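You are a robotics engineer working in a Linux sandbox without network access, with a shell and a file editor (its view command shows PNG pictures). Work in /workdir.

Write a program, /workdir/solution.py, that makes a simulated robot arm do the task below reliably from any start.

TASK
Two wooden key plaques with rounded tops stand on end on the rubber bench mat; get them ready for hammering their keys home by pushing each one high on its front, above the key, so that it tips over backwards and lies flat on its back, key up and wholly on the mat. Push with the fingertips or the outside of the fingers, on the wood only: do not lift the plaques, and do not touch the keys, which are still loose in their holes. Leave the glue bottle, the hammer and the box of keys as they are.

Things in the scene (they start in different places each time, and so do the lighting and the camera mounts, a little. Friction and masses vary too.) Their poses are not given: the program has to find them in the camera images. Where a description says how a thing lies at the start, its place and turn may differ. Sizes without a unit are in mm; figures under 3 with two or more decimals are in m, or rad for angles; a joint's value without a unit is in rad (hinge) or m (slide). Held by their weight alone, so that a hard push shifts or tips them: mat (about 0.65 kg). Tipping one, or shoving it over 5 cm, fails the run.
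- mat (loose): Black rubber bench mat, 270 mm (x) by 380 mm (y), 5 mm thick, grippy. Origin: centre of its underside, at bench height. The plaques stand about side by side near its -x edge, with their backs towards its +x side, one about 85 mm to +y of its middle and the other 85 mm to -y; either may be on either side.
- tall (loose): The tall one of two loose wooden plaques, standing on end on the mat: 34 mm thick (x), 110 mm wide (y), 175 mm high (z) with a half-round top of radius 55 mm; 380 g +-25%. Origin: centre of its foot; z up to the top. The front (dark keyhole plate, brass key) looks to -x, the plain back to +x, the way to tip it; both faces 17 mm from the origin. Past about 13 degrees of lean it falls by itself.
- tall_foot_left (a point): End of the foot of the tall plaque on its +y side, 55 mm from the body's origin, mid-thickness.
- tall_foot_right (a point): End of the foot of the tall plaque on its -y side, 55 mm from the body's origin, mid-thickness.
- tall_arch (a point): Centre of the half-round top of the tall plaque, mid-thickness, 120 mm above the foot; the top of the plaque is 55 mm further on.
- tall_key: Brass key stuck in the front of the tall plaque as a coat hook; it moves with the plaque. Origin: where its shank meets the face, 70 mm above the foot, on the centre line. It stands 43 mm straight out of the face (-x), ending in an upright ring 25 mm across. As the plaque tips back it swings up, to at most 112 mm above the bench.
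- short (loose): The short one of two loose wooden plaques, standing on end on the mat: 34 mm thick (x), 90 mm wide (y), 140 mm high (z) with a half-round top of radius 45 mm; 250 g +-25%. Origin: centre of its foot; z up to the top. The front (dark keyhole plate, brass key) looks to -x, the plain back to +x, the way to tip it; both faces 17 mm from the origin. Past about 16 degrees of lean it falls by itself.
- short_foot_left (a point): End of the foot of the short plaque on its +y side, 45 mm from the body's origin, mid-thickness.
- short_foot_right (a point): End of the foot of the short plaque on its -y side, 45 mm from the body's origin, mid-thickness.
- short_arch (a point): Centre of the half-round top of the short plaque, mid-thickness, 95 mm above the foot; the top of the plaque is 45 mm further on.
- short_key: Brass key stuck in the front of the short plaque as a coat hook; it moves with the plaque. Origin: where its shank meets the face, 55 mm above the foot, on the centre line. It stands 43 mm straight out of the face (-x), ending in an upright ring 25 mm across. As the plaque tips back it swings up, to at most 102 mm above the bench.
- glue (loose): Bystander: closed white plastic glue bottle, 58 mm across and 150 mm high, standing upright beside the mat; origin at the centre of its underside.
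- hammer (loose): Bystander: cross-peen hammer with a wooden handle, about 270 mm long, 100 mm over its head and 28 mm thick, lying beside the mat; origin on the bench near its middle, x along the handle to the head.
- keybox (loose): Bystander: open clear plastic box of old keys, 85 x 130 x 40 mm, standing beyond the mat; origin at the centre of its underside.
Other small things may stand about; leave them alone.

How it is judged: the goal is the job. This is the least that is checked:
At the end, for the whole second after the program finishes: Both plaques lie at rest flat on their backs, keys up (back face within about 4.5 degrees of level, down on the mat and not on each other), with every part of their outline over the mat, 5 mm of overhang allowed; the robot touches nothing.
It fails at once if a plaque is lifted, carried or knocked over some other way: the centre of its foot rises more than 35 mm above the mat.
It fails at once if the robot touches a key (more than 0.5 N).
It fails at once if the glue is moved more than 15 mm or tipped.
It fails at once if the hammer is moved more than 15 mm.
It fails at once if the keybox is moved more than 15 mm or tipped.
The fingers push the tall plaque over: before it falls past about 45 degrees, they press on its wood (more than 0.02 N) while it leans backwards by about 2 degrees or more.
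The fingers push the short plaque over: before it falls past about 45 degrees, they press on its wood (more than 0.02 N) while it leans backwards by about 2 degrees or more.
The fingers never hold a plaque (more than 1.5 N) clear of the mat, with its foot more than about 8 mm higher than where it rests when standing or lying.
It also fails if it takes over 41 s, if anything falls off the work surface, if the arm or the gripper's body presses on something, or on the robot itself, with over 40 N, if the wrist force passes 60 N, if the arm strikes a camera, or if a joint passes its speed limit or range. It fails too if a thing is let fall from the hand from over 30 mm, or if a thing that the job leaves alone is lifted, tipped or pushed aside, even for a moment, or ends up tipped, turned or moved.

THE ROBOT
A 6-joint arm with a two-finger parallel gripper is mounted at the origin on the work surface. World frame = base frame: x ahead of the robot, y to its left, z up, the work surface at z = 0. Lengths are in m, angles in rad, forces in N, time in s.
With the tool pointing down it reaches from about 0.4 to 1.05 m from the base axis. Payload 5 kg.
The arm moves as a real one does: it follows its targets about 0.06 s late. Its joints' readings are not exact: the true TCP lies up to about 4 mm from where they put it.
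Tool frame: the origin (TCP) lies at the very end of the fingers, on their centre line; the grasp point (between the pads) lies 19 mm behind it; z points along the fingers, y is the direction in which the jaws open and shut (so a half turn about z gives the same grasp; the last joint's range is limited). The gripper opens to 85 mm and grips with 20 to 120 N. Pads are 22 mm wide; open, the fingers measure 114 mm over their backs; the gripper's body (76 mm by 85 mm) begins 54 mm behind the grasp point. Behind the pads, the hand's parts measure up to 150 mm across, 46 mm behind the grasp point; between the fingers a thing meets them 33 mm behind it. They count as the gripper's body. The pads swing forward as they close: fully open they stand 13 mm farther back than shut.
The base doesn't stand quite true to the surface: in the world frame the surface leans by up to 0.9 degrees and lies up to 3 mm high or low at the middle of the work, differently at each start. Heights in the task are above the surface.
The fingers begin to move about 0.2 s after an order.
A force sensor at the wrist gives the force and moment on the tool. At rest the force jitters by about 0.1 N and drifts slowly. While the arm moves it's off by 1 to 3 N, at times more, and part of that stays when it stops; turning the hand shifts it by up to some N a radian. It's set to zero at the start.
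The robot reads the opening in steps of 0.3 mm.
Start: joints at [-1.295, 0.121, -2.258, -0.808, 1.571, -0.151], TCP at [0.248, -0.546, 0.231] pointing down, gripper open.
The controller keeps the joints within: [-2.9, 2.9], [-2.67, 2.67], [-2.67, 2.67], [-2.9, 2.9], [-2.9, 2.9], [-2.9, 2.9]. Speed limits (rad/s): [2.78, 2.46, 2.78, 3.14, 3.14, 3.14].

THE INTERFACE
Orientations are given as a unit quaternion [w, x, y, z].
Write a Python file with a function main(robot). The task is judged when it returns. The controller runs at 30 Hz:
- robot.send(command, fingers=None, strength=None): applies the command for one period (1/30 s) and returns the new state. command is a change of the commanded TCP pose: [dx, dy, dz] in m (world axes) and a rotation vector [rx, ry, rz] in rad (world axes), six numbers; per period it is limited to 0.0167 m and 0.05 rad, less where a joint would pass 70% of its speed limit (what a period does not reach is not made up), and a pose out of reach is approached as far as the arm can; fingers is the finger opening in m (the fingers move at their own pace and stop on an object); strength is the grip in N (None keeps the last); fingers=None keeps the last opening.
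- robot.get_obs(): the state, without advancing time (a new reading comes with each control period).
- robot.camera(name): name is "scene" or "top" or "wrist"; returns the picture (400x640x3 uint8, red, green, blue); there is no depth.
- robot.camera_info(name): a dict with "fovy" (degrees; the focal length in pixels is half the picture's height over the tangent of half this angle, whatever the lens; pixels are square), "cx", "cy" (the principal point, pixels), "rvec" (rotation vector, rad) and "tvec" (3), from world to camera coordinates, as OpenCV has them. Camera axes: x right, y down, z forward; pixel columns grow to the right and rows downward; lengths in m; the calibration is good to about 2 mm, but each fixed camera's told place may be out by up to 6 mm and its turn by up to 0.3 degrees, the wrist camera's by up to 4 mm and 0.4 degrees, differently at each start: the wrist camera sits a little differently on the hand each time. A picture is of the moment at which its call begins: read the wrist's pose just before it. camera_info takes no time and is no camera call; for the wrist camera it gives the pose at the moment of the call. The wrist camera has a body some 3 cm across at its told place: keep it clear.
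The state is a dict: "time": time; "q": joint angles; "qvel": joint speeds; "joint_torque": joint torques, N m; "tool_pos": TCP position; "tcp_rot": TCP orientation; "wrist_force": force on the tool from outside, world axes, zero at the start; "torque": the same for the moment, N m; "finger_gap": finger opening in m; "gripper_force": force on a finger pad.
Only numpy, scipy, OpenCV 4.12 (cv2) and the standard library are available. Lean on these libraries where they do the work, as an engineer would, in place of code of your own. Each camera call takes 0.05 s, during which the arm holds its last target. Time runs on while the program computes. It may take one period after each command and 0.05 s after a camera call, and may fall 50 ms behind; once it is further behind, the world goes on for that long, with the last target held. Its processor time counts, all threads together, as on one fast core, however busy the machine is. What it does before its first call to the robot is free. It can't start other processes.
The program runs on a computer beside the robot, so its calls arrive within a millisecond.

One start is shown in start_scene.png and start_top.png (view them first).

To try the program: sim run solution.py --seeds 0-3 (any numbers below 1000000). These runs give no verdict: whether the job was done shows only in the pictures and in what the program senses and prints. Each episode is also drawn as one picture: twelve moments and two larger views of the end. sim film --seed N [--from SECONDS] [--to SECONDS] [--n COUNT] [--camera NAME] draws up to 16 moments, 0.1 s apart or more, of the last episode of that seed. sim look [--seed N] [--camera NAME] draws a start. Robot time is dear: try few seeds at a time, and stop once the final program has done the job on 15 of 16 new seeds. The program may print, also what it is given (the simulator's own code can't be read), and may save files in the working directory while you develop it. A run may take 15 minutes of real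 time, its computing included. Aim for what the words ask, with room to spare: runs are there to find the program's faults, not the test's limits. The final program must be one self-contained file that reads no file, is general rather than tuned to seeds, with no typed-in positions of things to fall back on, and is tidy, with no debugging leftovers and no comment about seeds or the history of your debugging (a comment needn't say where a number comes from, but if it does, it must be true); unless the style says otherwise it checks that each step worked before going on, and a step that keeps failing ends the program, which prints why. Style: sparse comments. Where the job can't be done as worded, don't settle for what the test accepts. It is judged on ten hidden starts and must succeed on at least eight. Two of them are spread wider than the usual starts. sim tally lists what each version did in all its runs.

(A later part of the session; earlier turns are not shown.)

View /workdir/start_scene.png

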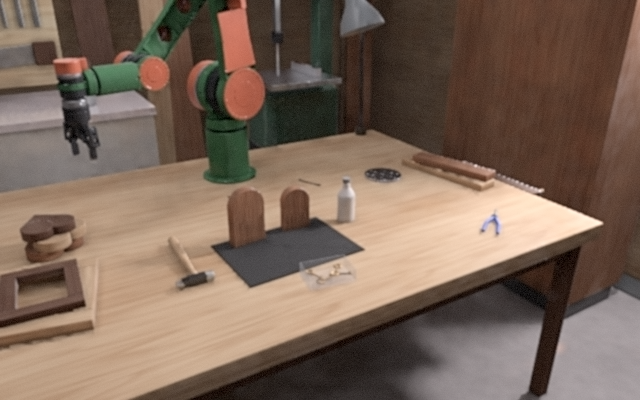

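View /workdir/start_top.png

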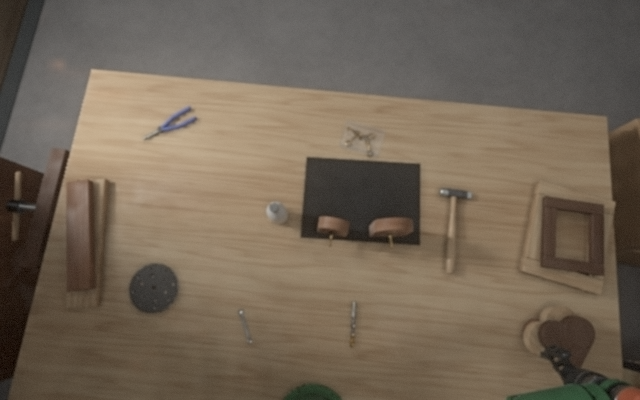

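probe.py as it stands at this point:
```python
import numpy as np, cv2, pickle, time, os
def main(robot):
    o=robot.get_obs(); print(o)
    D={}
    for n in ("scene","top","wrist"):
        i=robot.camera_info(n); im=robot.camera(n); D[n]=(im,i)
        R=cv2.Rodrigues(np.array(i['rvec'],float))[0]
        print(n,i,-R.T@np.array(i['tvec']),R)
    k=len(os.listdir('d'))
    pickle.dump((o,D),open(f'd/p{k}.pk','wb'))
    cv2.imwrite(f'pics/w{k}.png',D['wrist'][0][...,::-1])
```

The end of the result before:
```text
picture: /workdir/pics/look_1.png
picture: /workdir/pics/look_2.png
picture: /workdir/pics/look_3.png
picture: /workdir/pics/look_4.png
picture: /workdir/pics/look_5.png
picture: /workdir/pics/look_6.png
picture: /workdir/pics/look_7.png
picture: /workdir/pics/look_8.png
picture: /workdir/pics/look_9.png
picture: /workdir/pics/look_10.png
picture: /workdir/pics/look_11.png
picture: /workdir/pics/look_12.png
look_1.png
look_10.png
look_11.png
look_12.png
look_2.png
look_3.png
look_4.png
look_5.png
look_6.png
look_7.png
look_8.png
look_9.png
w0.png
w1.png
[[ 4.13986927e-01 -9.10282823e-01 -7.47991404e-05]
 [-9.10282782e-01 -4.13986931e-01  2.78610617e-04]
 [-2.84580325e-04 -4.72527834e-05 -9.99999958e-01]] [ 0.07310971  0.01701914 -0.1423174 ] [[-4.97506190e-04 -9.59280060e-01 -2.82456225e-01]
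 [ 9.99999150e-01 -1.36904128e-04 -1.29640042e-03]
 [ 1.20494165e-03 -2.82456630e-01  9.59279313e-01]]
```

```bash
cd /workdir; python3 -c "
import cv2,numpy as np
I=[cv2.imread(f'pics/look_{k}.png') for k in range(1,13)];print(I[0].shape)
cv2.imwrite('pics/m.png',np.vstack([np.hstack(I[k:k+3]) for k in range(0,12,3)]))"
```

View /workdir/pics/m.png

```text
(400, 640, 3)
```

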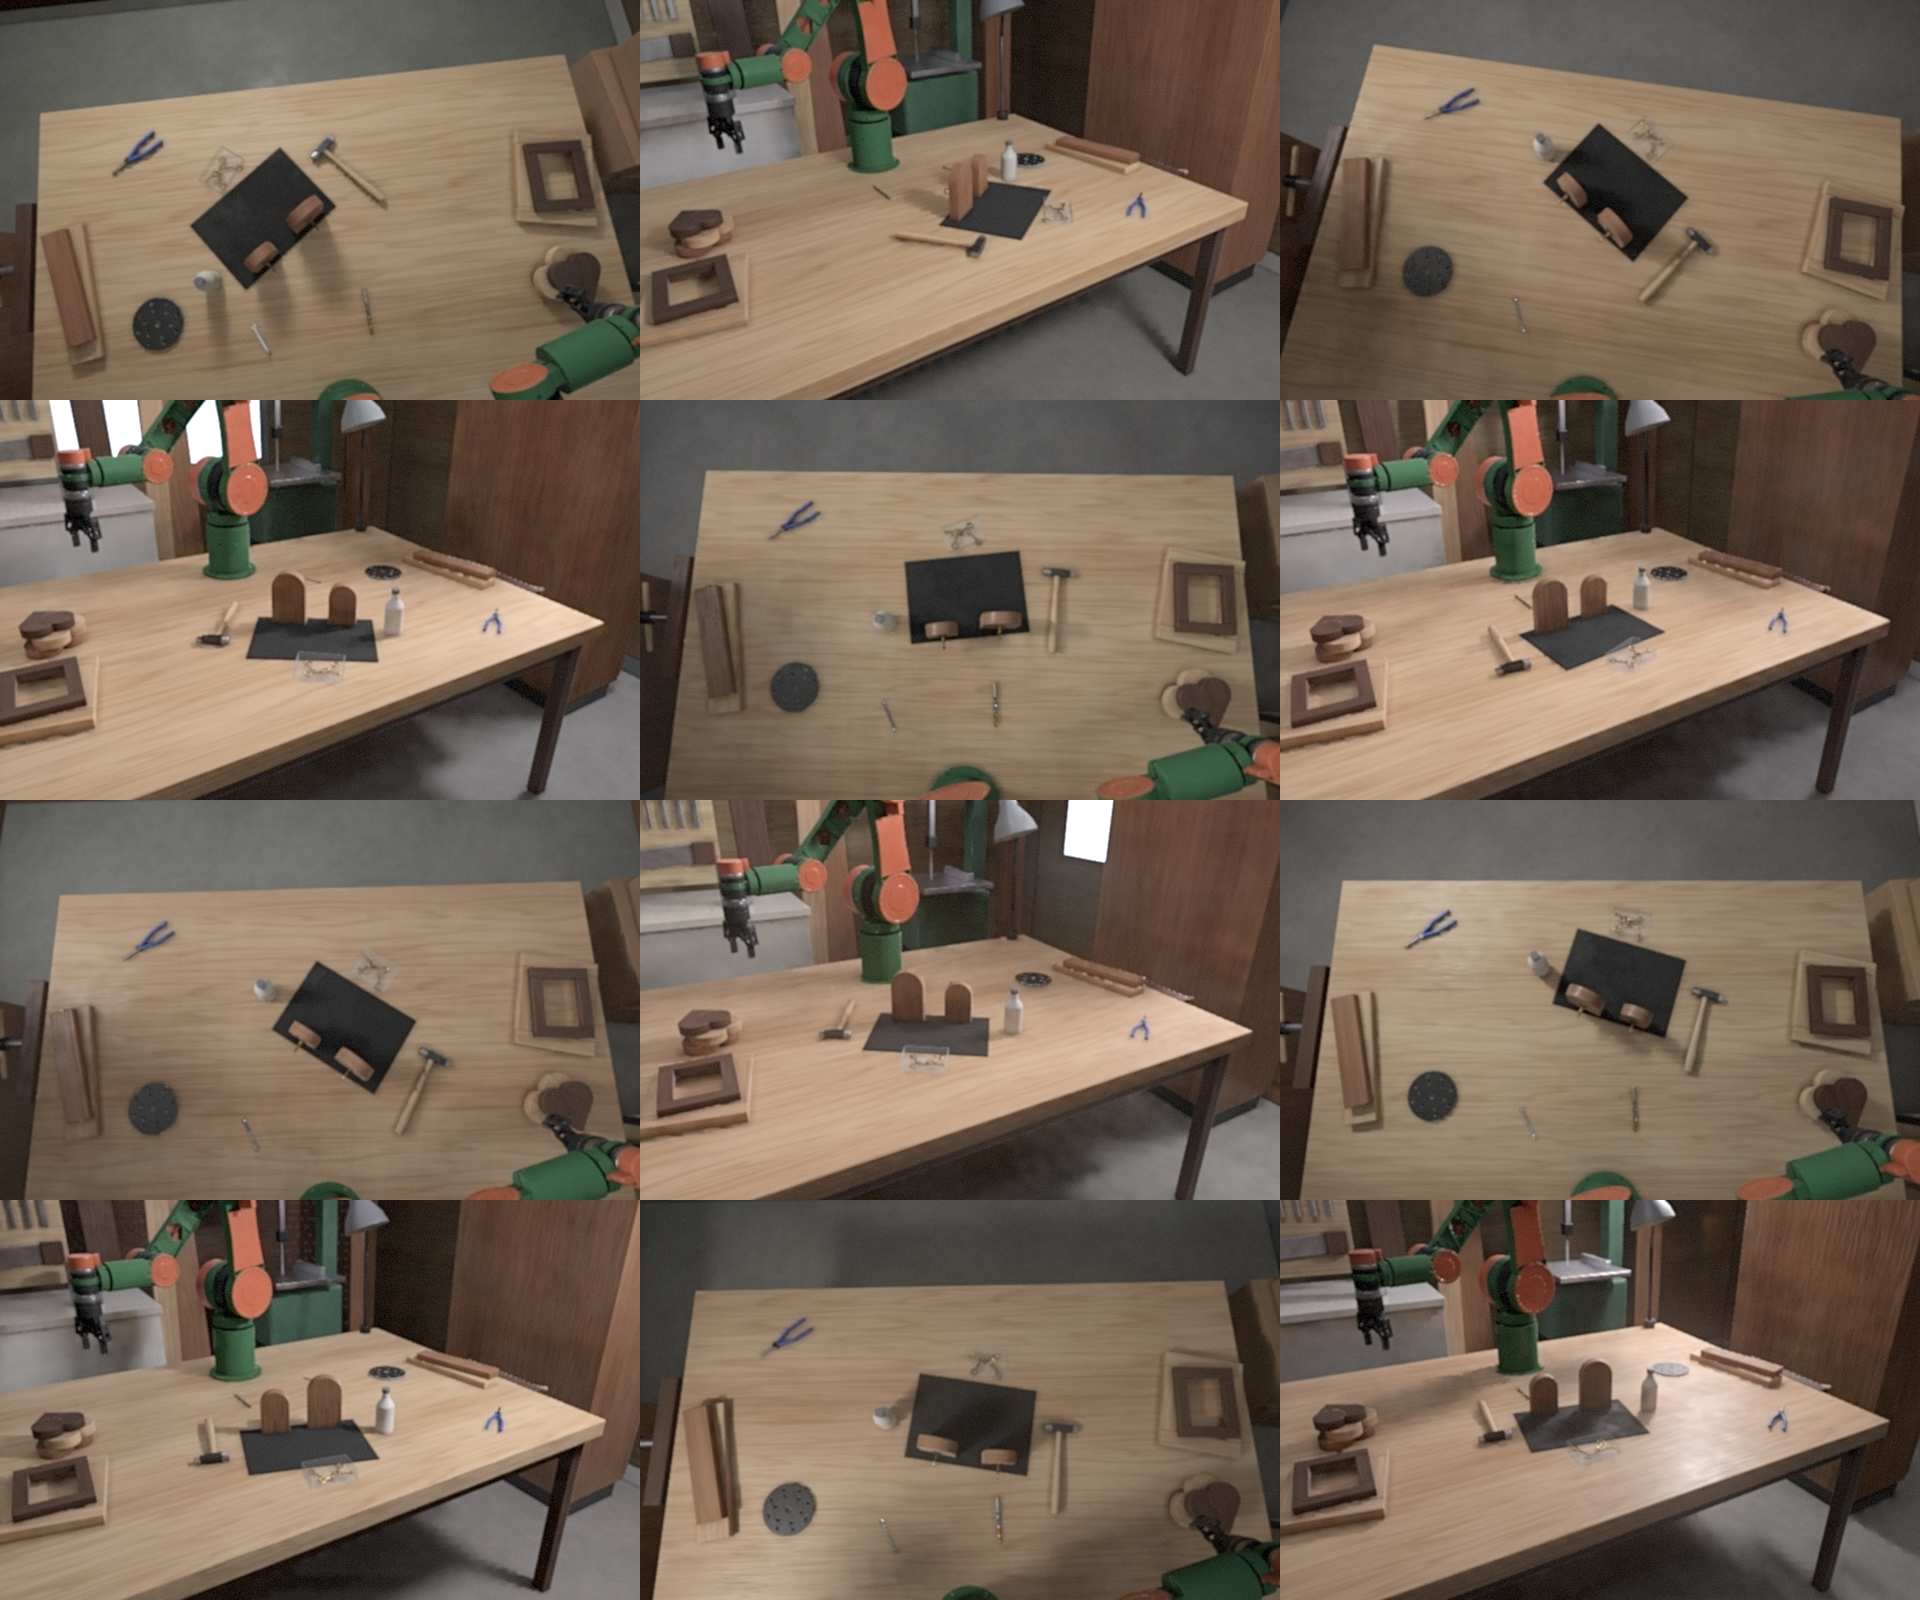

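```bash
cd /workdir; cat > base.py <<'E'
import numpy as np, cv2
from scipy.spatial.transform import Rotation as Rot
MAT=np.array([0.270,0.380]); MAT_TOP=0.005
class View:
    def __init__(s,im,info):
        s.im=im; s.R=Rot.from_rotvec(info['rvec']).as_matrix(); s.t=np.array(info['tvec'])
        f=im.shape[0]/2/np.tan(np.radians(info['fovy'])/2)
        s.K=np.array([[f,0,info['cx']],[0,f,info['cy']],[0,0,1]])
    def project(s,p):
        u=(p@s.R.T+s.t)@s.K.T
        return u[:,:2]/u[:,2:]
def find_mat(v):
    cell=0.006; o=np.array([0.2,-0.72])
    G=np.array([[cell,0,o[0]],[0,cell,o[1]],[0,0,1]])
    H=v.K@np.c_[v.R[:,:2],v.t+MAT_TOP*v.R[:,2]]@G
    p=cv2.warpPerspective(v.im,H,(170,240),flags=cv2.INTER_LINEAR|cv2.WARP_INVERSE_MAP,borderMode=cv2.BORDER_REPLICATE).astype(np.float32)
    w=np.log(np.clip(p[...,0]-p[...,2],0,None)+10)+np.log(p[...,0]+10)
    a=np.arange(-48,49)*cell; X,Y=np.meshgrid(a,a); best=(-9,)
    for yaw in np.radians(np.arange(-90,90,3)):
        c,s=np.cos(yaw),np.sin(yaw)
        d=np.maximum(abs(c*X+s*Y)-MAT[0]/2,abs(c*Y-s*X)-MAT[1]/2)
        i=(d<0)&(d>-0.04); r=(d>0)&(d<0.03)
        sc=cv2.filter2D(w,-1,(r/r.sum()-i/i.sum()).astype(np.float32))
        _,m,_,at=cv2.minMaxLoc(sc)
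        if m>best[0]: best=(m,*(o+cell*np.array(at)),yaw)
    return best
def rot(o): return Rot.from_quat(np.roll(o['tcp_rot'],-1))
def hand(yaw,tilt): return Rot.from_euler('ZYX',[yaw,-tilt,np.pi])
E
cat base.py > probe.py; cat >> probe.py <<'E'
import pickle,os
def main(robot):
    D={}
    for n in ('top','scene'):
        i=robot.camera_info(n); D[n]=(robot.camera(n),i)
    m=find_mat(View(*D['top'])); print(np.round(m,3))
    o=robot.get_obs(); P=[o['tool_pos'].copy(),rot(o)]; log=[]
    def move(p,R,v=0.3):
        p0,R0=P; rv=(R*R0.inv()).as_rotvec()
        n=int(30*1.6*max(np.linalg.norm(p-p0)/v,np.linalg.norm(rv)/1.0))+5
        s=(1-np.cos(np.linspace(0,np.pi,n+1)))/2
        for d in np.diff(s):
            o=robot.send(np.r_[(p-p0)*d,rv*d],fingers=0.0,strength=20); log.append(o)
        for k in range(8): o=robot.send(np.zeros(6))
        P[:]=p,R
        print(round(o['time'],2),np.round(o['q'],2),np.round(o['tool_pos']-p,4),np.round((rot(o)*R.inv()).magnitude(),4),np.round(o['wrist_force'],1))
    c=np.array([m[1],m[2],0]); n=np.array([np.cos(m[3]),np.sin(m[3]),0]); l=np.array([-n[1],n[0],0])
    move(c-0.21*n+0.017*l+[0,0,0.31],hand(m[3],np.radians(17)),0.4)
    i=robot.camera_info('wrist'); D['wrist']=(robot.camera('wrist'),i)
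    k=len(os.listdir('d'))
    pickle.dump((log,D,m),open(f'd/s{k}.pk','wb'))
    cv2.imwrite(f'pics/w{k}.png',D['wrist'][0][...,::-1])
E
sim run probe.py --seeds 1-6; python3 -c "
import cv2,numpy as np
I=[cv2.imread(f'pics/w{k}.png') for k in range(2,8)]
cv2.imwrite('pics/m.png',np.vstack([np.hstack(I[k:k+2]) for k in range(0,6,2)]))"
```

View /workdir/pics/m.png

```text
seed 1: ran (4.81 s, 0.09 s of it while the program computed)
  peaks (forces smoothed over 0.04 s; joint_speed as a share of its limit): {'wrist_N': 5.92, 'joint_speed': 0.34}
  printed:
    [2.083 0.608 0.192 0.628]
    3.46 [-0.16 -0.62 -2.64 -0.63  1.77 -0.77] [ 0.0142 -0.0133  0.0236] 0.0277 [-0.1  0.6  0.4]
seed 2: ran (4.88 s, 0.1 s of it while the program computed)
  peaks (forces smoothed over 0.04 s; joint_speed as a share of its limit): {'wrist_N': 6.39, 'joint_speed': 0.33}
  printed:
    [ 2.135  0.668  0.006 -0.576]
    3.53 [ 0.15 -0.22 -2.47 -0.89  1.38  0.71] [ 0.0144 -0.0093  0.015 ] 0.0177 [ 0.5 -0.3 -0. ]
seed 3: ran (4.21 s, 0.09 s of it while the program computed)
  peaks (forces smoothed over 0.04 s; joint_speed as a share of its limit): {'wrist_N': 10.58, 'joint_speed': 0.37}
  printed:
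    [ 2.143  0.62  -0.006  0.105]
    2.86 [-0.35 -0.71 -2.67 -0.62  1.7  -0.44] [ 0.0213 -0.0189  0.0316] 0.0385 [-0.  -0.4 -0.4]
seed 4: ran (4.51 s, 0.09 s of it while the program computed)
  peaks (forces smoothed over 0.04 s; joint_speed as a share of its limit): {'wrist_N': 8.48, 'joint_speed': 0.38}
  printed:
    [ 2.116  0.566 -0.06  -0.576]
    3.16 [-0.03 -0.66 -2.63 -0.6   1.44  0.53] [ 0.0285 -0.0227  0.0386] 0.0475 [ 0.2 -0.4  0.3]
seed 5: ran (4.47 s, 0.08 s of it while the program computed)
  peaks (forces smoothed over 0.04 s; joint_speed as a share of its limit): {'wrist_N': 4.94, 'joint_speed': 0.3}
  printed:
    [ 1.942  0.686 -0.054 -0.314]
    3.12 [-0.11 -0.3  -2.6  -1.    1.51  0.19] [ 0.0106 -0.007   0.0105] 0.0124 [-0.3 -0.4 -0.3]
seed 6: ran (4.29 s, 0.07 s of it while the program computed)
  peaks (forces smoothed over 0.04 s; joint_speed as a share of its limit): {'wrist_N': 8.32, 'joint_speed': 0.43}
  printed:
    [ 1.476  0.572 -0.024 -0.157]
    2.94 [-0.25 -0.9  -2.67 -0.44  1.6  -0.09] [ 0.0287 -0.0269  0.0502] 0.0597 [-0.2 -0.3 -0.2]
seed 1 drawn, picture: /workdir/pics/film_8_1.png
seed 2 drawn, picture: /workdir/pics/film_8_2.png
seed 3 drawn, picture: /workdir/pics/film_8_3.png
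seed 4 drawn, picture: /workdir/pics/film_8_4.png
seed 5 drawn, picture: /workdir/pics/film_8_5.png
seed 6 drawn, picture: /workdir/pics/film_8_6.png
6 run
```

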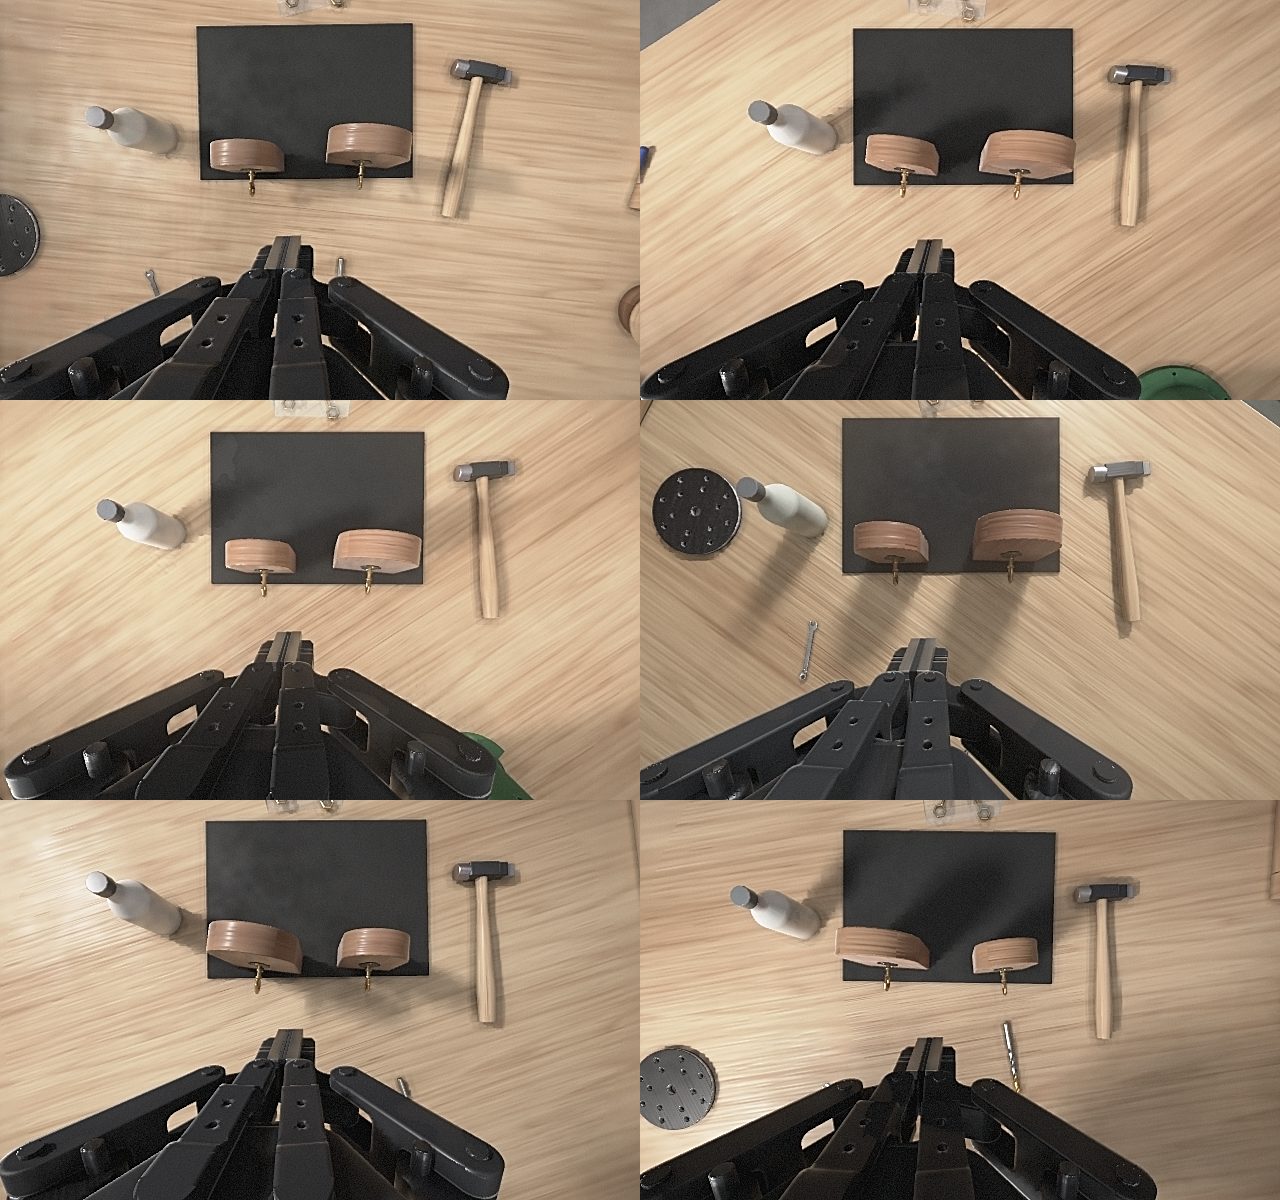

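```bash
cd /workdir; cat > kin.py <<'E'
import pickle,glob,numpy as np
from base import *
from scipy.optimize import least_squares
L=[o for f in sorted(glob.glob('d/s*.pk')) for o in pickle.load(open(f,'rb'))[0]][::4]
Q=np.array([o['q'] for o in L]);P=np.array([o['tool_pos'] for o in L]);R=Rot.concatenate([rot(o) for o in L])
import itertools
ax=np.vstack([np.eye(3),-np.eye(3)])
best=[]
for a in itertools.product([2,5],*[range(6)]*5):
    if a[1] not in(1,4,0,3) or a[2]%3!=a[1]%3: continue
    r=Rot.identity(20);q=Q[::len(Q)//20][:20]
    for j in range(6): r=r*Rot.from_rotvec(q[:,j:j+1]*ax[a[j]])
    e=r.inv()*R[::len(Q)//20][:20]; best.append(((e*e[0].inv()).magnitude().max(),a,e[0].as_matrix().round(2)))
best.sort(key=lambda b:b[0]);print(best[:2])
a=best[0][1];r=Rot.identity(len(Q));A=[np.tile(np.array([0,0,1.])[:,None],(len(Q),1,1))]
for j in range(6): r=r*Rot.from_rotvec(Q[:,j:j+1]*ax[a[j]]);A.append(r.as_matrix())
A=np.concatenate(A,2).reshape(-1,19);x=np.linalg.lstsq(A,P.ravel(),rcond=1e-5)[0];print(x[0],x[1:].reshape(6,3).round(4),abs(A@x-P.ravel()).max())
E
python3 kin.py
```

View /workdir/pics/film_8_6.png

```text
[(np.float64(6.106226635438361e-16), (2, 1, 4, 1, 2, 4), array([[ 0., -1., -0.],
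       [-0.,  0., -1.],
       [ 1.,  0., -0.]])), (np.float64(0.2763297432892928), (2, 1, 4, 1, 1, 2), array([[-1., -0.,  0.],
       [ 0., -1., -0.],
       [ 0., -0.,  1.]]))]
0.17453999999999892 [[-0.      0.0226  0.1745]
 [ 0.      0.0226  0.4156]
 [-0.      0.0226  0.4133]
 [ 0.      0.0226  0.1288]
 [ 0.     -0.1158  0.1288]
 [ 0.     -0.1158  0.    ]] 6.661338147750939e-16
```

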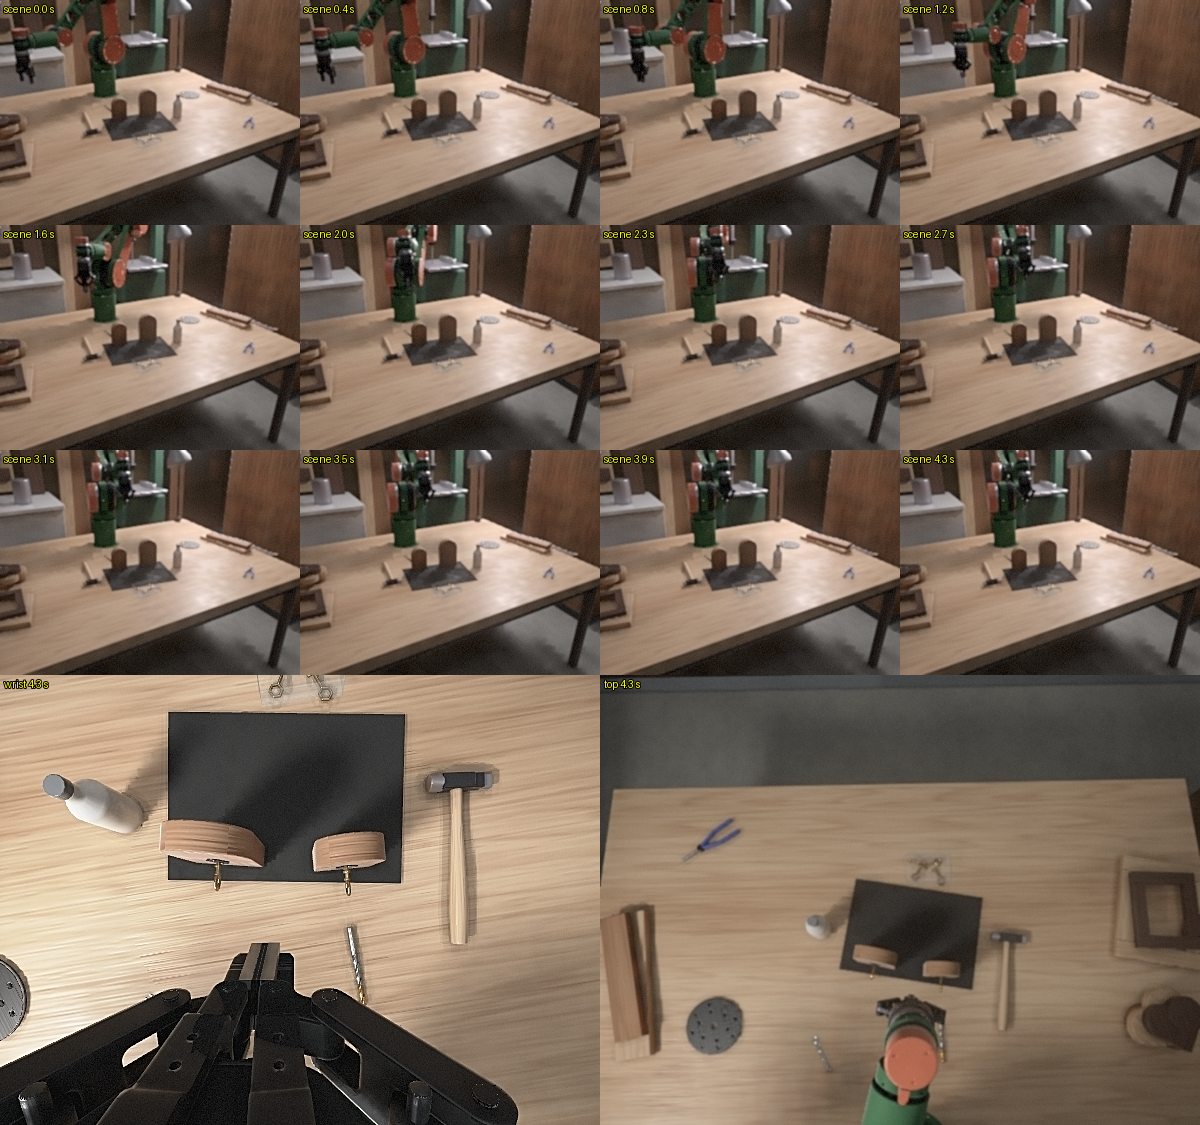

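```bash
cd /workdir; cat > solution.py <<'E'
"""Tip two standing key plaques onto their backs with the closed fingers.

The top camera finds the mat. The wrist camera then measures mat and plaques by
fitting their outlines, before the first push and again after every push.
"""
from dataclasses import dataclass

import cv2
import numpy as np
from scipy.ndimage import map_coordinates
from scipy.optimize import least_squares
from scipy.spatial.transform import Rotation

MAT_HALF = np.array([0.135, 0.190])
MAT_THICKNESS = 0.005
HALF_THICKNESS = 0.017
OVERHANG_ALLOWED = 0.005
PAD_HALF_WIDTH = 0.011

SHOULDER_HEIGHT = 0.349
ARM_LINK = 0.4145
SIDE_OFFSET = 0.0904
WRIST_LINK = 0.2576
TOOL_LENGTH = 0.2316
ELBOW_MAX = 2.60

RATE = 30
VIEW_HEIGHT = 0.35
HOVER_HEIGHT = 0.225
PUSH_BELOW_TOP = 0.020
STAND_OFF = 0.018
PUSH_LEAN = np.radians(23)
PUSH_SPEED = 0.04
FORCE_LIMIT = 10.0
MIN_SUPPORT = 0.7
TRIES = 3
LAST_PUSH_TIME = 32.0
UP = np.array([0.0, 0.0, 1.0])


class Failure(Exception):
    pass


@dataclass
class Pose:
    pos: np.ndarray
    rot: Rotation

    def apply(self, points):
        return self.rot.apply(points) + self.pos

    def local(self, points):
        return self.rot.inv().apply(points - self.pos)

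    def moved(self, x, y, yaw):
        return Pose(self.apply([x, y, 0.0]), self.rot * Rotation.from_rotvec(yaw * UP))

    @property
    def yaw(self):
        return self.rot.as_euler("ZYX")[0]


@dataclass
class Plaque:
    name: str
    radius: float
    height: float

    def points(self, lying):
        """Rim of both faces, in the frame of the place where the plaque stands or stood."""
        a = np.linspace(0, np.pi, 17)
        y = self.radius * np.r_[1, np.cos(a), -1]
        z = np.r_[0, self.height + self.radius * (np.sin(a) - 1), 0]
        y, z = np.tile(y, 2), np.tile(z, 2)
        x = np.repeat([-HALF_THICKNESS, HALF_THICKNESS], len(a) + 2)
        if lying:
            x, z = HALF_THICKNESS + z, HALF_THICKNESS - x
        return np.c_[x, y, z]


@dataclass
class Sighting:
    pose: Pose
    lying: bool
    support: float


PLAQUES = (Plaque("tall", 0.055, 0.175), Plaque("short", 0.045, 0.140))


class View:
    def __init__(self, robot, name):
        info = robot.camera_info(name)
        self.image = robot.camera(name)
        self.rot = Rotation.from_rotvec(info["rvec"]).as_matrix()
        self.tvec = np.asarray(info["tvec"])
        f = self.image.shape[0] / 2 / np.tan(np.radians(info["fovy"]) / 2)
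        self.matrix = np.array([[f, 0, info["cx"]], [0, f, info["cy"]], [0, 0, 1]])

    def project(self, points):
        p = (points @ self.rot.T + self.tvec) @ self.matrix.T
        return p[:, :2] / p[:, 2:]

    def woodness(self):
        """Low on the dark, colourless mat and high on wood, in light or shadow."""
        red, _, blue = cv2.split(cv2.GaussianBlur(self.image.astype(np.float32), (0, 0), 0.8))
        return np.log(np.maximum(red - blue, 0) + 20) + np.log(red + 10)


def find_mat(view):
    """Match a dark rectangle to a bird's-eye view of the bench; its +x side faces away from the robot."""
    cell, corner = 0.006, np.array([0.2, -0.72])
    grid = np.array([[cell, 0, corner[0]], [0, cell, corner[1]], [0, 0, 1]])
    plane = np.c_[view.rot[:, :2], view.tvec + MAT_THICKNESS * view.rot[:, 2]]
    bench = cv2.warpPerspective(view.woodness(), view.matrix @ plane @ grid, (170, 240),
                                flags=cv2.INTER_LINEAR | cv2.WARP_INVERSE_MAP,
                                borderMode=cv2.BORDER_REPLICATE)
    x, y = np.mgrid[-48:49, -48:49][::-1] * cell
    matches = []
    for yaw in np.radians(np.arange(-90, 90, 3)):
        c, s = np.cos(yaw), np.sin(yaw)
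        edge = np.maximum(abs(c * x + s * y) - MAT_HALF[0], abs(c * y - s * x) - MAT_HALF[1])
        inside, outside = (edge < 0) & (edge > -0.04), (edge > 0) & (edge < 0.03)
        kernel = (outside / outside.sum() - inside / inside.sum()).astype(np.float32)
        _, score, _, at = cv2.minMaxLoc(cv2.filter2D(bench, -1, kernel))
        matches.append((score, at, yaw))
    score, at, yaw = max(matches)
    if score < 0.5:
        raise Failure("the top camera does not show the mat")
    return Pose(np.r_[corner + cell * np.array(at), MAT_THICKNESS], Rotation.from_rotvec(yaw * UP))


def mat_corners(inset=0.0):
    return np.c_[(MAT_HALF - inset) * [[1, 1], [1, -1], [-1, -1], [-1, 1]], np.zeros(4)]


def sample(image, pixels):
    return map_coordinates(image, [pixels[..., 1], pixels[..., 0]], order=1, mode="nearest")


class Survey:
    """One wrist picture, with the mat's pose fitted and the means to fit plaques on it."""

    def __init__(self, view, mat_guess):
        self.view = view
        wood = view.woodness()
        region = self.fill(mat_guess.apply(mat_corners(-0.04)))
        levels = cv2.normalize(wood, None, 0, 255, cv2.NORM_MINMAX, cv2.CV_8U)
        split, _ = cv2.threshold(levels[region > 0], 0, 1, cv2.THRESH_OTSU)
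        self.wood = (levels > split).astype(np.uint8)
        to_mat = cv2.distanceTransform(self.wood, cv2.DIST_L2, 5)
        to_wood = cv2.distanceTransform(1 - self.wood, cv2.DIST_L2, 5)
        self.distance = to_mat - to_wood + 0.5 - self.wood
        self.mat = self.fit_mat(mat_guess)
        self.on_mat = self.fill(self.mat.apply(mat_corners(0.004)))

    def fill(self, points):
        hull = cv2.convexHull(self.view.project(points).round().astype(np.int32))
        return cv2.fillConvexPoly(np.zeros(self.view.image.shape[:2], np.uint8), hull, 1)

    def outline(self, points, count):
        """Evenly spaced 3-D points on the silhouette of a convex body."""
        pixels = self.view.project(points)
        order = cv2.convexHull(pixels.astype(np.float32), returnPoints=False).ravel()
        order = np.r_[order, order[0]]
        run = np.r_[0, np.cumsum(np.linalg.norm(np.diff(pixels[order], axis=0), axis=1))]
        at = np.linspace(0, run[-1], count, endpoint=False)
        return np.column_stack([np.interp(at, run, axis) for axis in points[order].T])

    def misfit(self, points):
        return sample(self.distance, self.view.project(points))

    def fit_mat(self, guess):
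        edge = guess.local(self.outline(guess.apply(mat_corners()), 200))

        def pose(p):
            return Pose(guess.pos + p[:3], guess.rot * Rotation.from_rotvec(p[3:]))

        def residual(p):
            level = pose(p).rot.apply(UP)[:2] / 0.01
            return np.r_[self.misfit(pose(p).apply(edge)), level]

        p = np.zeros(6)
        for scale in (6.0, 1.0):
            p = least_squares(residual, p, loss="cauchy", f_scale=scale, x_scale=0.01, max_nfev=25).x
        mat = pose(p)
        if np.mean(abs(self.misfit(mat.apply(edge))) < 2) < 0.6 or abs(mat.pos[2] - MAT_THICKNESS) > 0.02:
            raise Failure("the wrist camera cannot make out the mat's edges")
        return mat

    def fit_plaque(self, plaque, guess, lying):
        """Slide the plaque's silhouette to the best contrast near the guess, then fit its edges."""
        body = plaque.points(lying)
        shape = self.fill(guess.apply(body))
        left, top, width, height = cv2.boundingRect(cv2.dilate(shape, np.ones((9, 9))))
        ring = cv2.dilate(shape, np.ones((9, 9))) - shape
        kernel = (shape / shape.sum() - ring / ring.sum())[top:top + height, left:left + width]
        evidence = ((self.wood - 0.5) * self.on_mat).astype(np.float32)
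        score = cv2.matchTemplate(evidence, kernel.astype(np.float32), cv2.TM_CCORR)
        shifts = np.mgrid[-0.04:0.041:0.004, -0.04:0.041:0.004, 0:1].reshape(3, -1).T
        centre = body.mean(axis=0)
        flow = self.view.project(guess.apply(centre + shifts)) - self.view.project(guess.apply([centre]))
        pose = guess.moved(*shifts[np.argmax(sample(score, flow + [left, top]))])

        for scale in (4.0, 2.0, 1.0):
            edge = self.outline(pose.apply(body), 120)
            edge = pose.local(edge[sample(self.on_mat, self.view.project(edge)) > 0])
            if len(edge) < 40:
                return Sighting(pose, lying, 0.0)
            step = least_squares(lambda p: self.misfit(pose.moved(*p).apply(edge)), np.zeros(3),
                                 loss="cauchy", f_scale=scale, x_scale=[0.01, 0.01, 0.1], max_nfev=15).x
            pose = pose.moved(*step)
        return Sighting(pose, lying, np.mean(abs(self.misfit(pose.apply(edge))) < 1.5))

    def find_plaques(self):
        """Try both ways of assigning the standing plaques to the sides of the mat."""
        options = [[self.fit_plaque(plaque, self.mat.moved(0.035 - MAT_HALF[0], 0.085 * side, 0), False)
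                    for plaque, side in zip(PLAQUES, sides)] for sides in ((1, -1), (-1, 1))]
        best = max(options, key=lambda pair: sum(s.support for s in pair))
        if min(s.support for s in best) < MIN_SUPPORT:
            raise Failure("the wrist camera does not show two standing plaques")
        return best

    def find_again(self, plaque, last):
        best = max((self.fit_plaque(plaque, last.pose, lying) for lying in (False, True)),
                   key=lambda s: s.support)
        if best.support < MIN_SUPPORT:
            raise Failure(f"the {plaque.name} plaque is neither standing nor flat on its back where expected")
        return best

    def margin(self, plaque, sighting):
        """Least distance from the lying plaque's outline to the mat's edge."""
        rim = self.mat.local(sighting.pose.apply(plaque.points(True)))
        return np.min(MAT_HALF - abs(rim[:, :2]))


def hand_rotation(yaw, tilt):
    """Fingers down, swung towards the heading by tilt; the camera is on the leading side."""
    return Rotation.from_euler("ZYX", [yaw, -tilt, np.pi])


def within_reach(pose):
    """Whether the elbow stays clear of its folding limit and of full stretch."""
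    axis = pose.rot.apply(UP)
    wrist = pose.pos - TOOL_LENGTH * axis
    radius = np.hypot(*wrist[:2])
    if radius <= SIDE_OFFSET:
        return False
    swing = np.arctan2(wrist[1], wrist[0]) - np.arcsin(SIDE_OFFSET / radius)
    side = np.array([-np.sin(swing), np.cos(swing), 0])
    link = np.cross(axis, side)
    span = wrist - WRIST_LINK * link / np.linalg.norm(link) - SIDE_OFFSET * side - SHOULDER_HEIGHT * UP
    return np.cos(ELBOW_MAX / 2) < np.linalg.norm(span) / (2 * ARM_LINK) < 0.98


class Arm:
    def __init__(self, robot):
        self.robot = robot
        self.state = robot.get_obs()

    @property
    def pose(self):
        return Pose(np.array(self.state["tool_pos"]),
                    Rotation.from_quat(np.roll(self.state["tcp_rot"], -1)))

    def send(self, command):
        self.state = self.robot.send(command, fingers=0.0, strength=20)

    def wait(self, seconds):
        for _ in range(round(seconds * RATE)):
            self.send(np.zeros(6))

    def glide(self, start, goal, speed, guarded=False):
        """Smooth move that sweeps round the base instead of cutting across towards it."""
        turn = (goal.rot * start.rot.inv()).as_rotvec()
        seconds = max(np.linalg.norm(goal.pos - start.pos) / speed, np.linalg.norm(turn) / 0.6, 0.4)
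        share = (1 - np.cos(np.linspace(0, np.pi, round(seconds * RATE) + 1))) / 2
        a, b = complex(*start.pos[:2]), complex(*goal.pos[:2])
        ground = a * (b / a) ** share
        path = np.c_[ground.real, ground.imag, start.pos[2] + share * (goal.pos[2] - start.pos[2])]
        rest_force = np.array(self.state["wrist_force"])
        for step, part in zip(np.diff(path, axis=0), np.diff(share)):
            self.send(np.r_[step, part * turn])
            if guarded and np.linalg.norm(self.state["wrist_force"] - rest_force) > FORCE_LIMIT:
                self.glide(self.pose, start, 0.1)
                raise Failure("the fingers met something that does not give way")

    def move(self, goal, speed=0.25, guarded=False):
        for _ in range(TRIES):
            self.glide(self.pose, goal, speed, guarded)
            self.wait(0.25)
            if (np.linalg.norm(self.pose.pos - goal.pos) < 0.003
                    and (self.pose.rot * goal.rot.inv()).magnitude() < 0.02):
                return
        raise Failure(f"the arm cannot reach {goal.pos.round(3)}")


def viewing_pose(mat):
    """Whole mat in the picture, seen from as far in front of the plaques as the arm allows."""
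    for tilt in np.radians(np.arange(16, 0, -1)):
        camera_x = MAT_HALF[0] + 0.04 - (VIEW_HEIGHT + 0.155) * np.tan(tilt + np.radians(19))
        tool_x = camera_x - 0.073 * np.cos(tilt) + 0.142 * np.sin(tilt)
        pose = Pose(mat.apply([tool_x, 0.017, VIEW_HEIGHT]), hand_rotation(mat.yaw, tilt))
        if within_reach(pose):
            return pose
    raise Failure("the arm cannot get a view of the mat")


def plan_push(plaque, foot):
    """Hover, start, end and exit poses. Near the base the hand must lean over the plaque to reach it."""
    height = plaque.height - PUSH_BELOW_TOP
    # The stroke ends a little higher, as the face rises while it tips; this also clears the swinging key.
    end_height = height + 0.008
    end_x = (HALF_THICKNESS - 2 * HALF_THICKNESS / np.cos(PUSH_LEAN)) + end_height * np.tan(PUSH_LEAN)
    for tilt in np.radians(np.arange(10, -31, -2)):
        lead = PAD_HALF_WIDTH * np.cos(tilt)
        overhang = PUSH_BELOW_TOP * max(0.0, -np.tan(tilt))
        start_x = -HALF_THICKNESS - STAND_OFF - overhang
        stroke = ((start_x, HOVER_HEIGHT), (start_x, height), (end_x, end_height), (end_x - 0.02, HOVER_HEIGHT))
        poses = [Pose(foot.apply([x - lead, 0, z]), hand_rotation(foot.yaw, tilt)) for x, z in stroke]
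        if all(map(within_reach, poses)):
            return poses
    raise Failure(f"the {plaque.name} plaque is out of reach")


def push(arm, plaque, foot):
    hover, start, end, away = plan_push(plaque, foot)
    arm.move(hover)
    arm.move(start, 0.1, guarded=True)
    if arm.state["finger_gap"] > 0.005:
        raise Failure("the fingers have not closed")
    arm.glide(start, end, PUSH_SPEED, guarded=True)
    arm.glide(end, away, 0.15)
    arm.wait(0.2)


def look(arm, mat, read):
    """Go to the viewing pose and return read(survey), taking further pictures if it fails."""
    arm.move(viewing_pose(mat))
    for attempt in range(TRIES):
        try:
            survey = Survey(View(arm.robot, "wrist"), mat)
            return survey, read(survey)
        except Failure:
            if attempt == TRIES - 1:
                raise
            arm.wait(0.3)


def tip_plaques(robot):
    mat = find_mat(View(robot, "top"))
    arm = Arm(robot)
    survey, seen = look(arm, mat, Survey.find_plaques)
    for index, plaque in enumerate(PLAQUES):
        print("DBG", plaque.name, survey.mat.pos.round(3), round(survey.mat.yaw, 2), survey.mat.local(seen[index].pose.pos).round(4), round(seen[index].pose.yaw - survey.mat.yaw, 3), round(seen[index].support, 2), round(survey.margin(plaque, seen[index]), 4))
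    for index, plaque in enumerate(PLAQUES):
        pushes = 0
        while not seen[index].lying:
            if pushes == TRIES or arm.state["time"] > LAST_PUSH_TIME:
                raise Failure(f"the {plaque.name} plaque still stands after {pushes} pushes")
            push(arm, plaque, seen[index].pose)
            pushes += 1
            survey, seen = look(arm, survey.mat,
                                lambda s: [s.find_again(p, last) for p, last in zip(PLAQUES, seen)])
            print("DBG", [(s.lying, survey.mat.local(s.pose.pos).round(4)[:2].tolist(), round(float(s.pose.yaw - survey.mat.yaw), 3), round(float(s.support), 2)) for s in seen])
    for plaque, sighting in zip(PLAQUES, seen):
        margin = survey.margin(plaque, sighting)
        if not sighting.lying or margin < -OVERHANG_ALLOWED:
            raise Failure(f"the {plaque.name} plaque does not lie wholly on the mat")
        print(f"The {plaque.name} plaque lies on its back, {margin * 1000:.0f} mm inside the mat's edge.")


def main(robot):
    try:
        tip_plaques(robot)
    except Failure as failure:
        print(f"Stopped: {failure}.")
E
cat > off.py <<'E'
import pickle,glob,time,numpy as np,cv2
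from solution import *
class F:
    def __init__(s,D): s.D=D
    def camera(s,n): return s.D[n][0]
    def camera_info(s,n): return s.D[n][1]
out=[]
for f in sorted(glob.glob('d/s*.pk')):
    log,D,_=pickle.load(open(f,'rb'));r=F(D);t=time.time()
    m=find_mat(View(r,'top'));v=View(r,'wrist');s=Survey(v,m)
    print(f,m.pos,s.mat.pos.round(4),np.degrees(s.mat.rot.as_euler('ZYX')).round(2),'view tilt',np.degrees(viewing_pose(m).rot.as_euler('ZYX')[1]).round())
    P=s.find_plaques();print(' t',time.time()-t)
    im=cv2.resize(v.image[...,::-1],None,fx=3,fy=3,interpolation=cv2.INTER_CUBIC)
    im2=cv2.cvtColor(cv2.resize(s.wood*255,None,fx=3,fy=3,interpolation=0),cv2.COLOR_GRAY2BGR)
    def dr(pts):
        for p in v.project(s.outline(pts,80)):
            for i in im,im2: cv2.circle(i,tuple((p*3+1).round().astype(int)),1,(0,0,255),-1)
    dr(s.mat.apply(mat_corners()))
    for pl,p in zip(PLAQUES,P):
        dr(p.pose.apply(pl.points(False)))
        other=PLAQUES[1-PLAQUES.index(pl)]
        print('  ',pl.name,s.mat.local(p.pose.pos).round(4),np.degrees(p.pose.yaw-s.mat.yaw).round(1),round(p.support,2),'wrong',round(s.fit_plaque(other,p.pose,False).support,2),round(s.fit_plaque(pl,p.pose,True).support,2),'margin',s.margin(pl,p).round(4),'tilt',-np.degrees(plan_push(pl,p.pose)[0].rot.as_euler('ZYX')[1]).round())
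    out.append(np.hstack([im[280:620,540:1340],im2[280:620,540:1340]]))
    for o in log[::25]:
        assert within_reach(Pose(o['tool_pos'],Rotation.from_quat(np.roll(o['tcp_rot'],-1))))==(abs(o['q'][2])<2.6),o['q']
cv2.imwrite('pics/m.png',np.vstack(out))
E
python3 off.py
```

View /workdir/pics/m.png

```text
d/s2.pk [ 0.62  -0.006  0.005] [ 0.6195  0.0063 -0.0018] [ 6.68 -0.35  0.21] view tilt -12.0
 t 0.2474994659423828
   tall [-0.0952 -0.0915 -0.    ] -5.6 0.86 wrong 0.68 0.25 margin 0.0303 tilt 2.0
   short [-0.1044  0.0851 -0.    ] -0.3 0.81 wrong 0.58 0.3 margin 0.0474 tilt -6.0
d/s3.pk [0.668 0.006 0.005] [ 0.661   0.0045 -0.0038] [-32.92   0.51   0.1 ] view tilt -16.0
 t 0.24134206771850586
   tall [-0.1024 -0.0834  0.    ] -7.6 0.98 wrong 0.55 0.22 margin 0.0337 tilt 2.0
   short [-0.0979  0.0902  0.    ] -5.5 0.98 wrong 0.58 0.67 margin 0.0497 tilt 10.0
d/s4.pk [ 0.566 -0.06   0.005] [ 0.5716 -0.0619 -0.0013] [-33.15   0.71  -0.21] view tilt -12.0
 t 0.22912168502807617
   tall [-0.0939 -0.0845 -0.    ] -5.9 0.98 wrong 0.54 0.19 margin 0.0366 tilt -16.0
   short [-0.0976  0.0863  0.    ] -0.5 0.98 wrong 0.57 0.71 margin 0.054 tilt 8.0
d/s5.pk [0.608 0.192 0.005] [ 0.6038  0.1958 -0.001 ] [36.28 -0.32  0.77] view tilt -14.0
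 t 0.212752103805542
   tall [-0.0913 -0.0992 -0.    ] -2.0 0.86 wrong 0.54 0.18 margin 0.0311 tilt 10.0
   short [-0.0956  0.0848 -0.    ] 0.3 0.85 wrong 0.48 0.55 margin 0.0561 tilt -4.0
d/s6.pk [ 0.686 -0.054  0.005] [ 0.6903 -0.0522 -0.0043] [-17.5    0.13   0.18] view tilt -16.0
 t 0.23060965538024902
   tall [-0.1024  0.0858  0.    ] -7.7 0.95 wrong 0.5 0.19 margin 0.0421 tilt 10.0
   short [-0.1026 -0.0796  0.    ] -4.7 0.96 wrong 0.46 0.52 margin 0.0456 tilt 10.0
d/s7.pk [ 0.572 -0.024  0.005] [ 0.5741 -0.0184  0.003 ] [-9.72  0.91  0.14] view tilt -10.0
 t 0.23112916946411133
   tall [-0.0921  0.0909  0.    ] -2.3 0.98 wrong 0.52 0.19 margin 0.0353 tilt -4.0
   short [-0.097  -0.0907 -0.    ] 5.3 0.98 wrong 0.58 0.67 margin 0.0507 tilt -14.0
```

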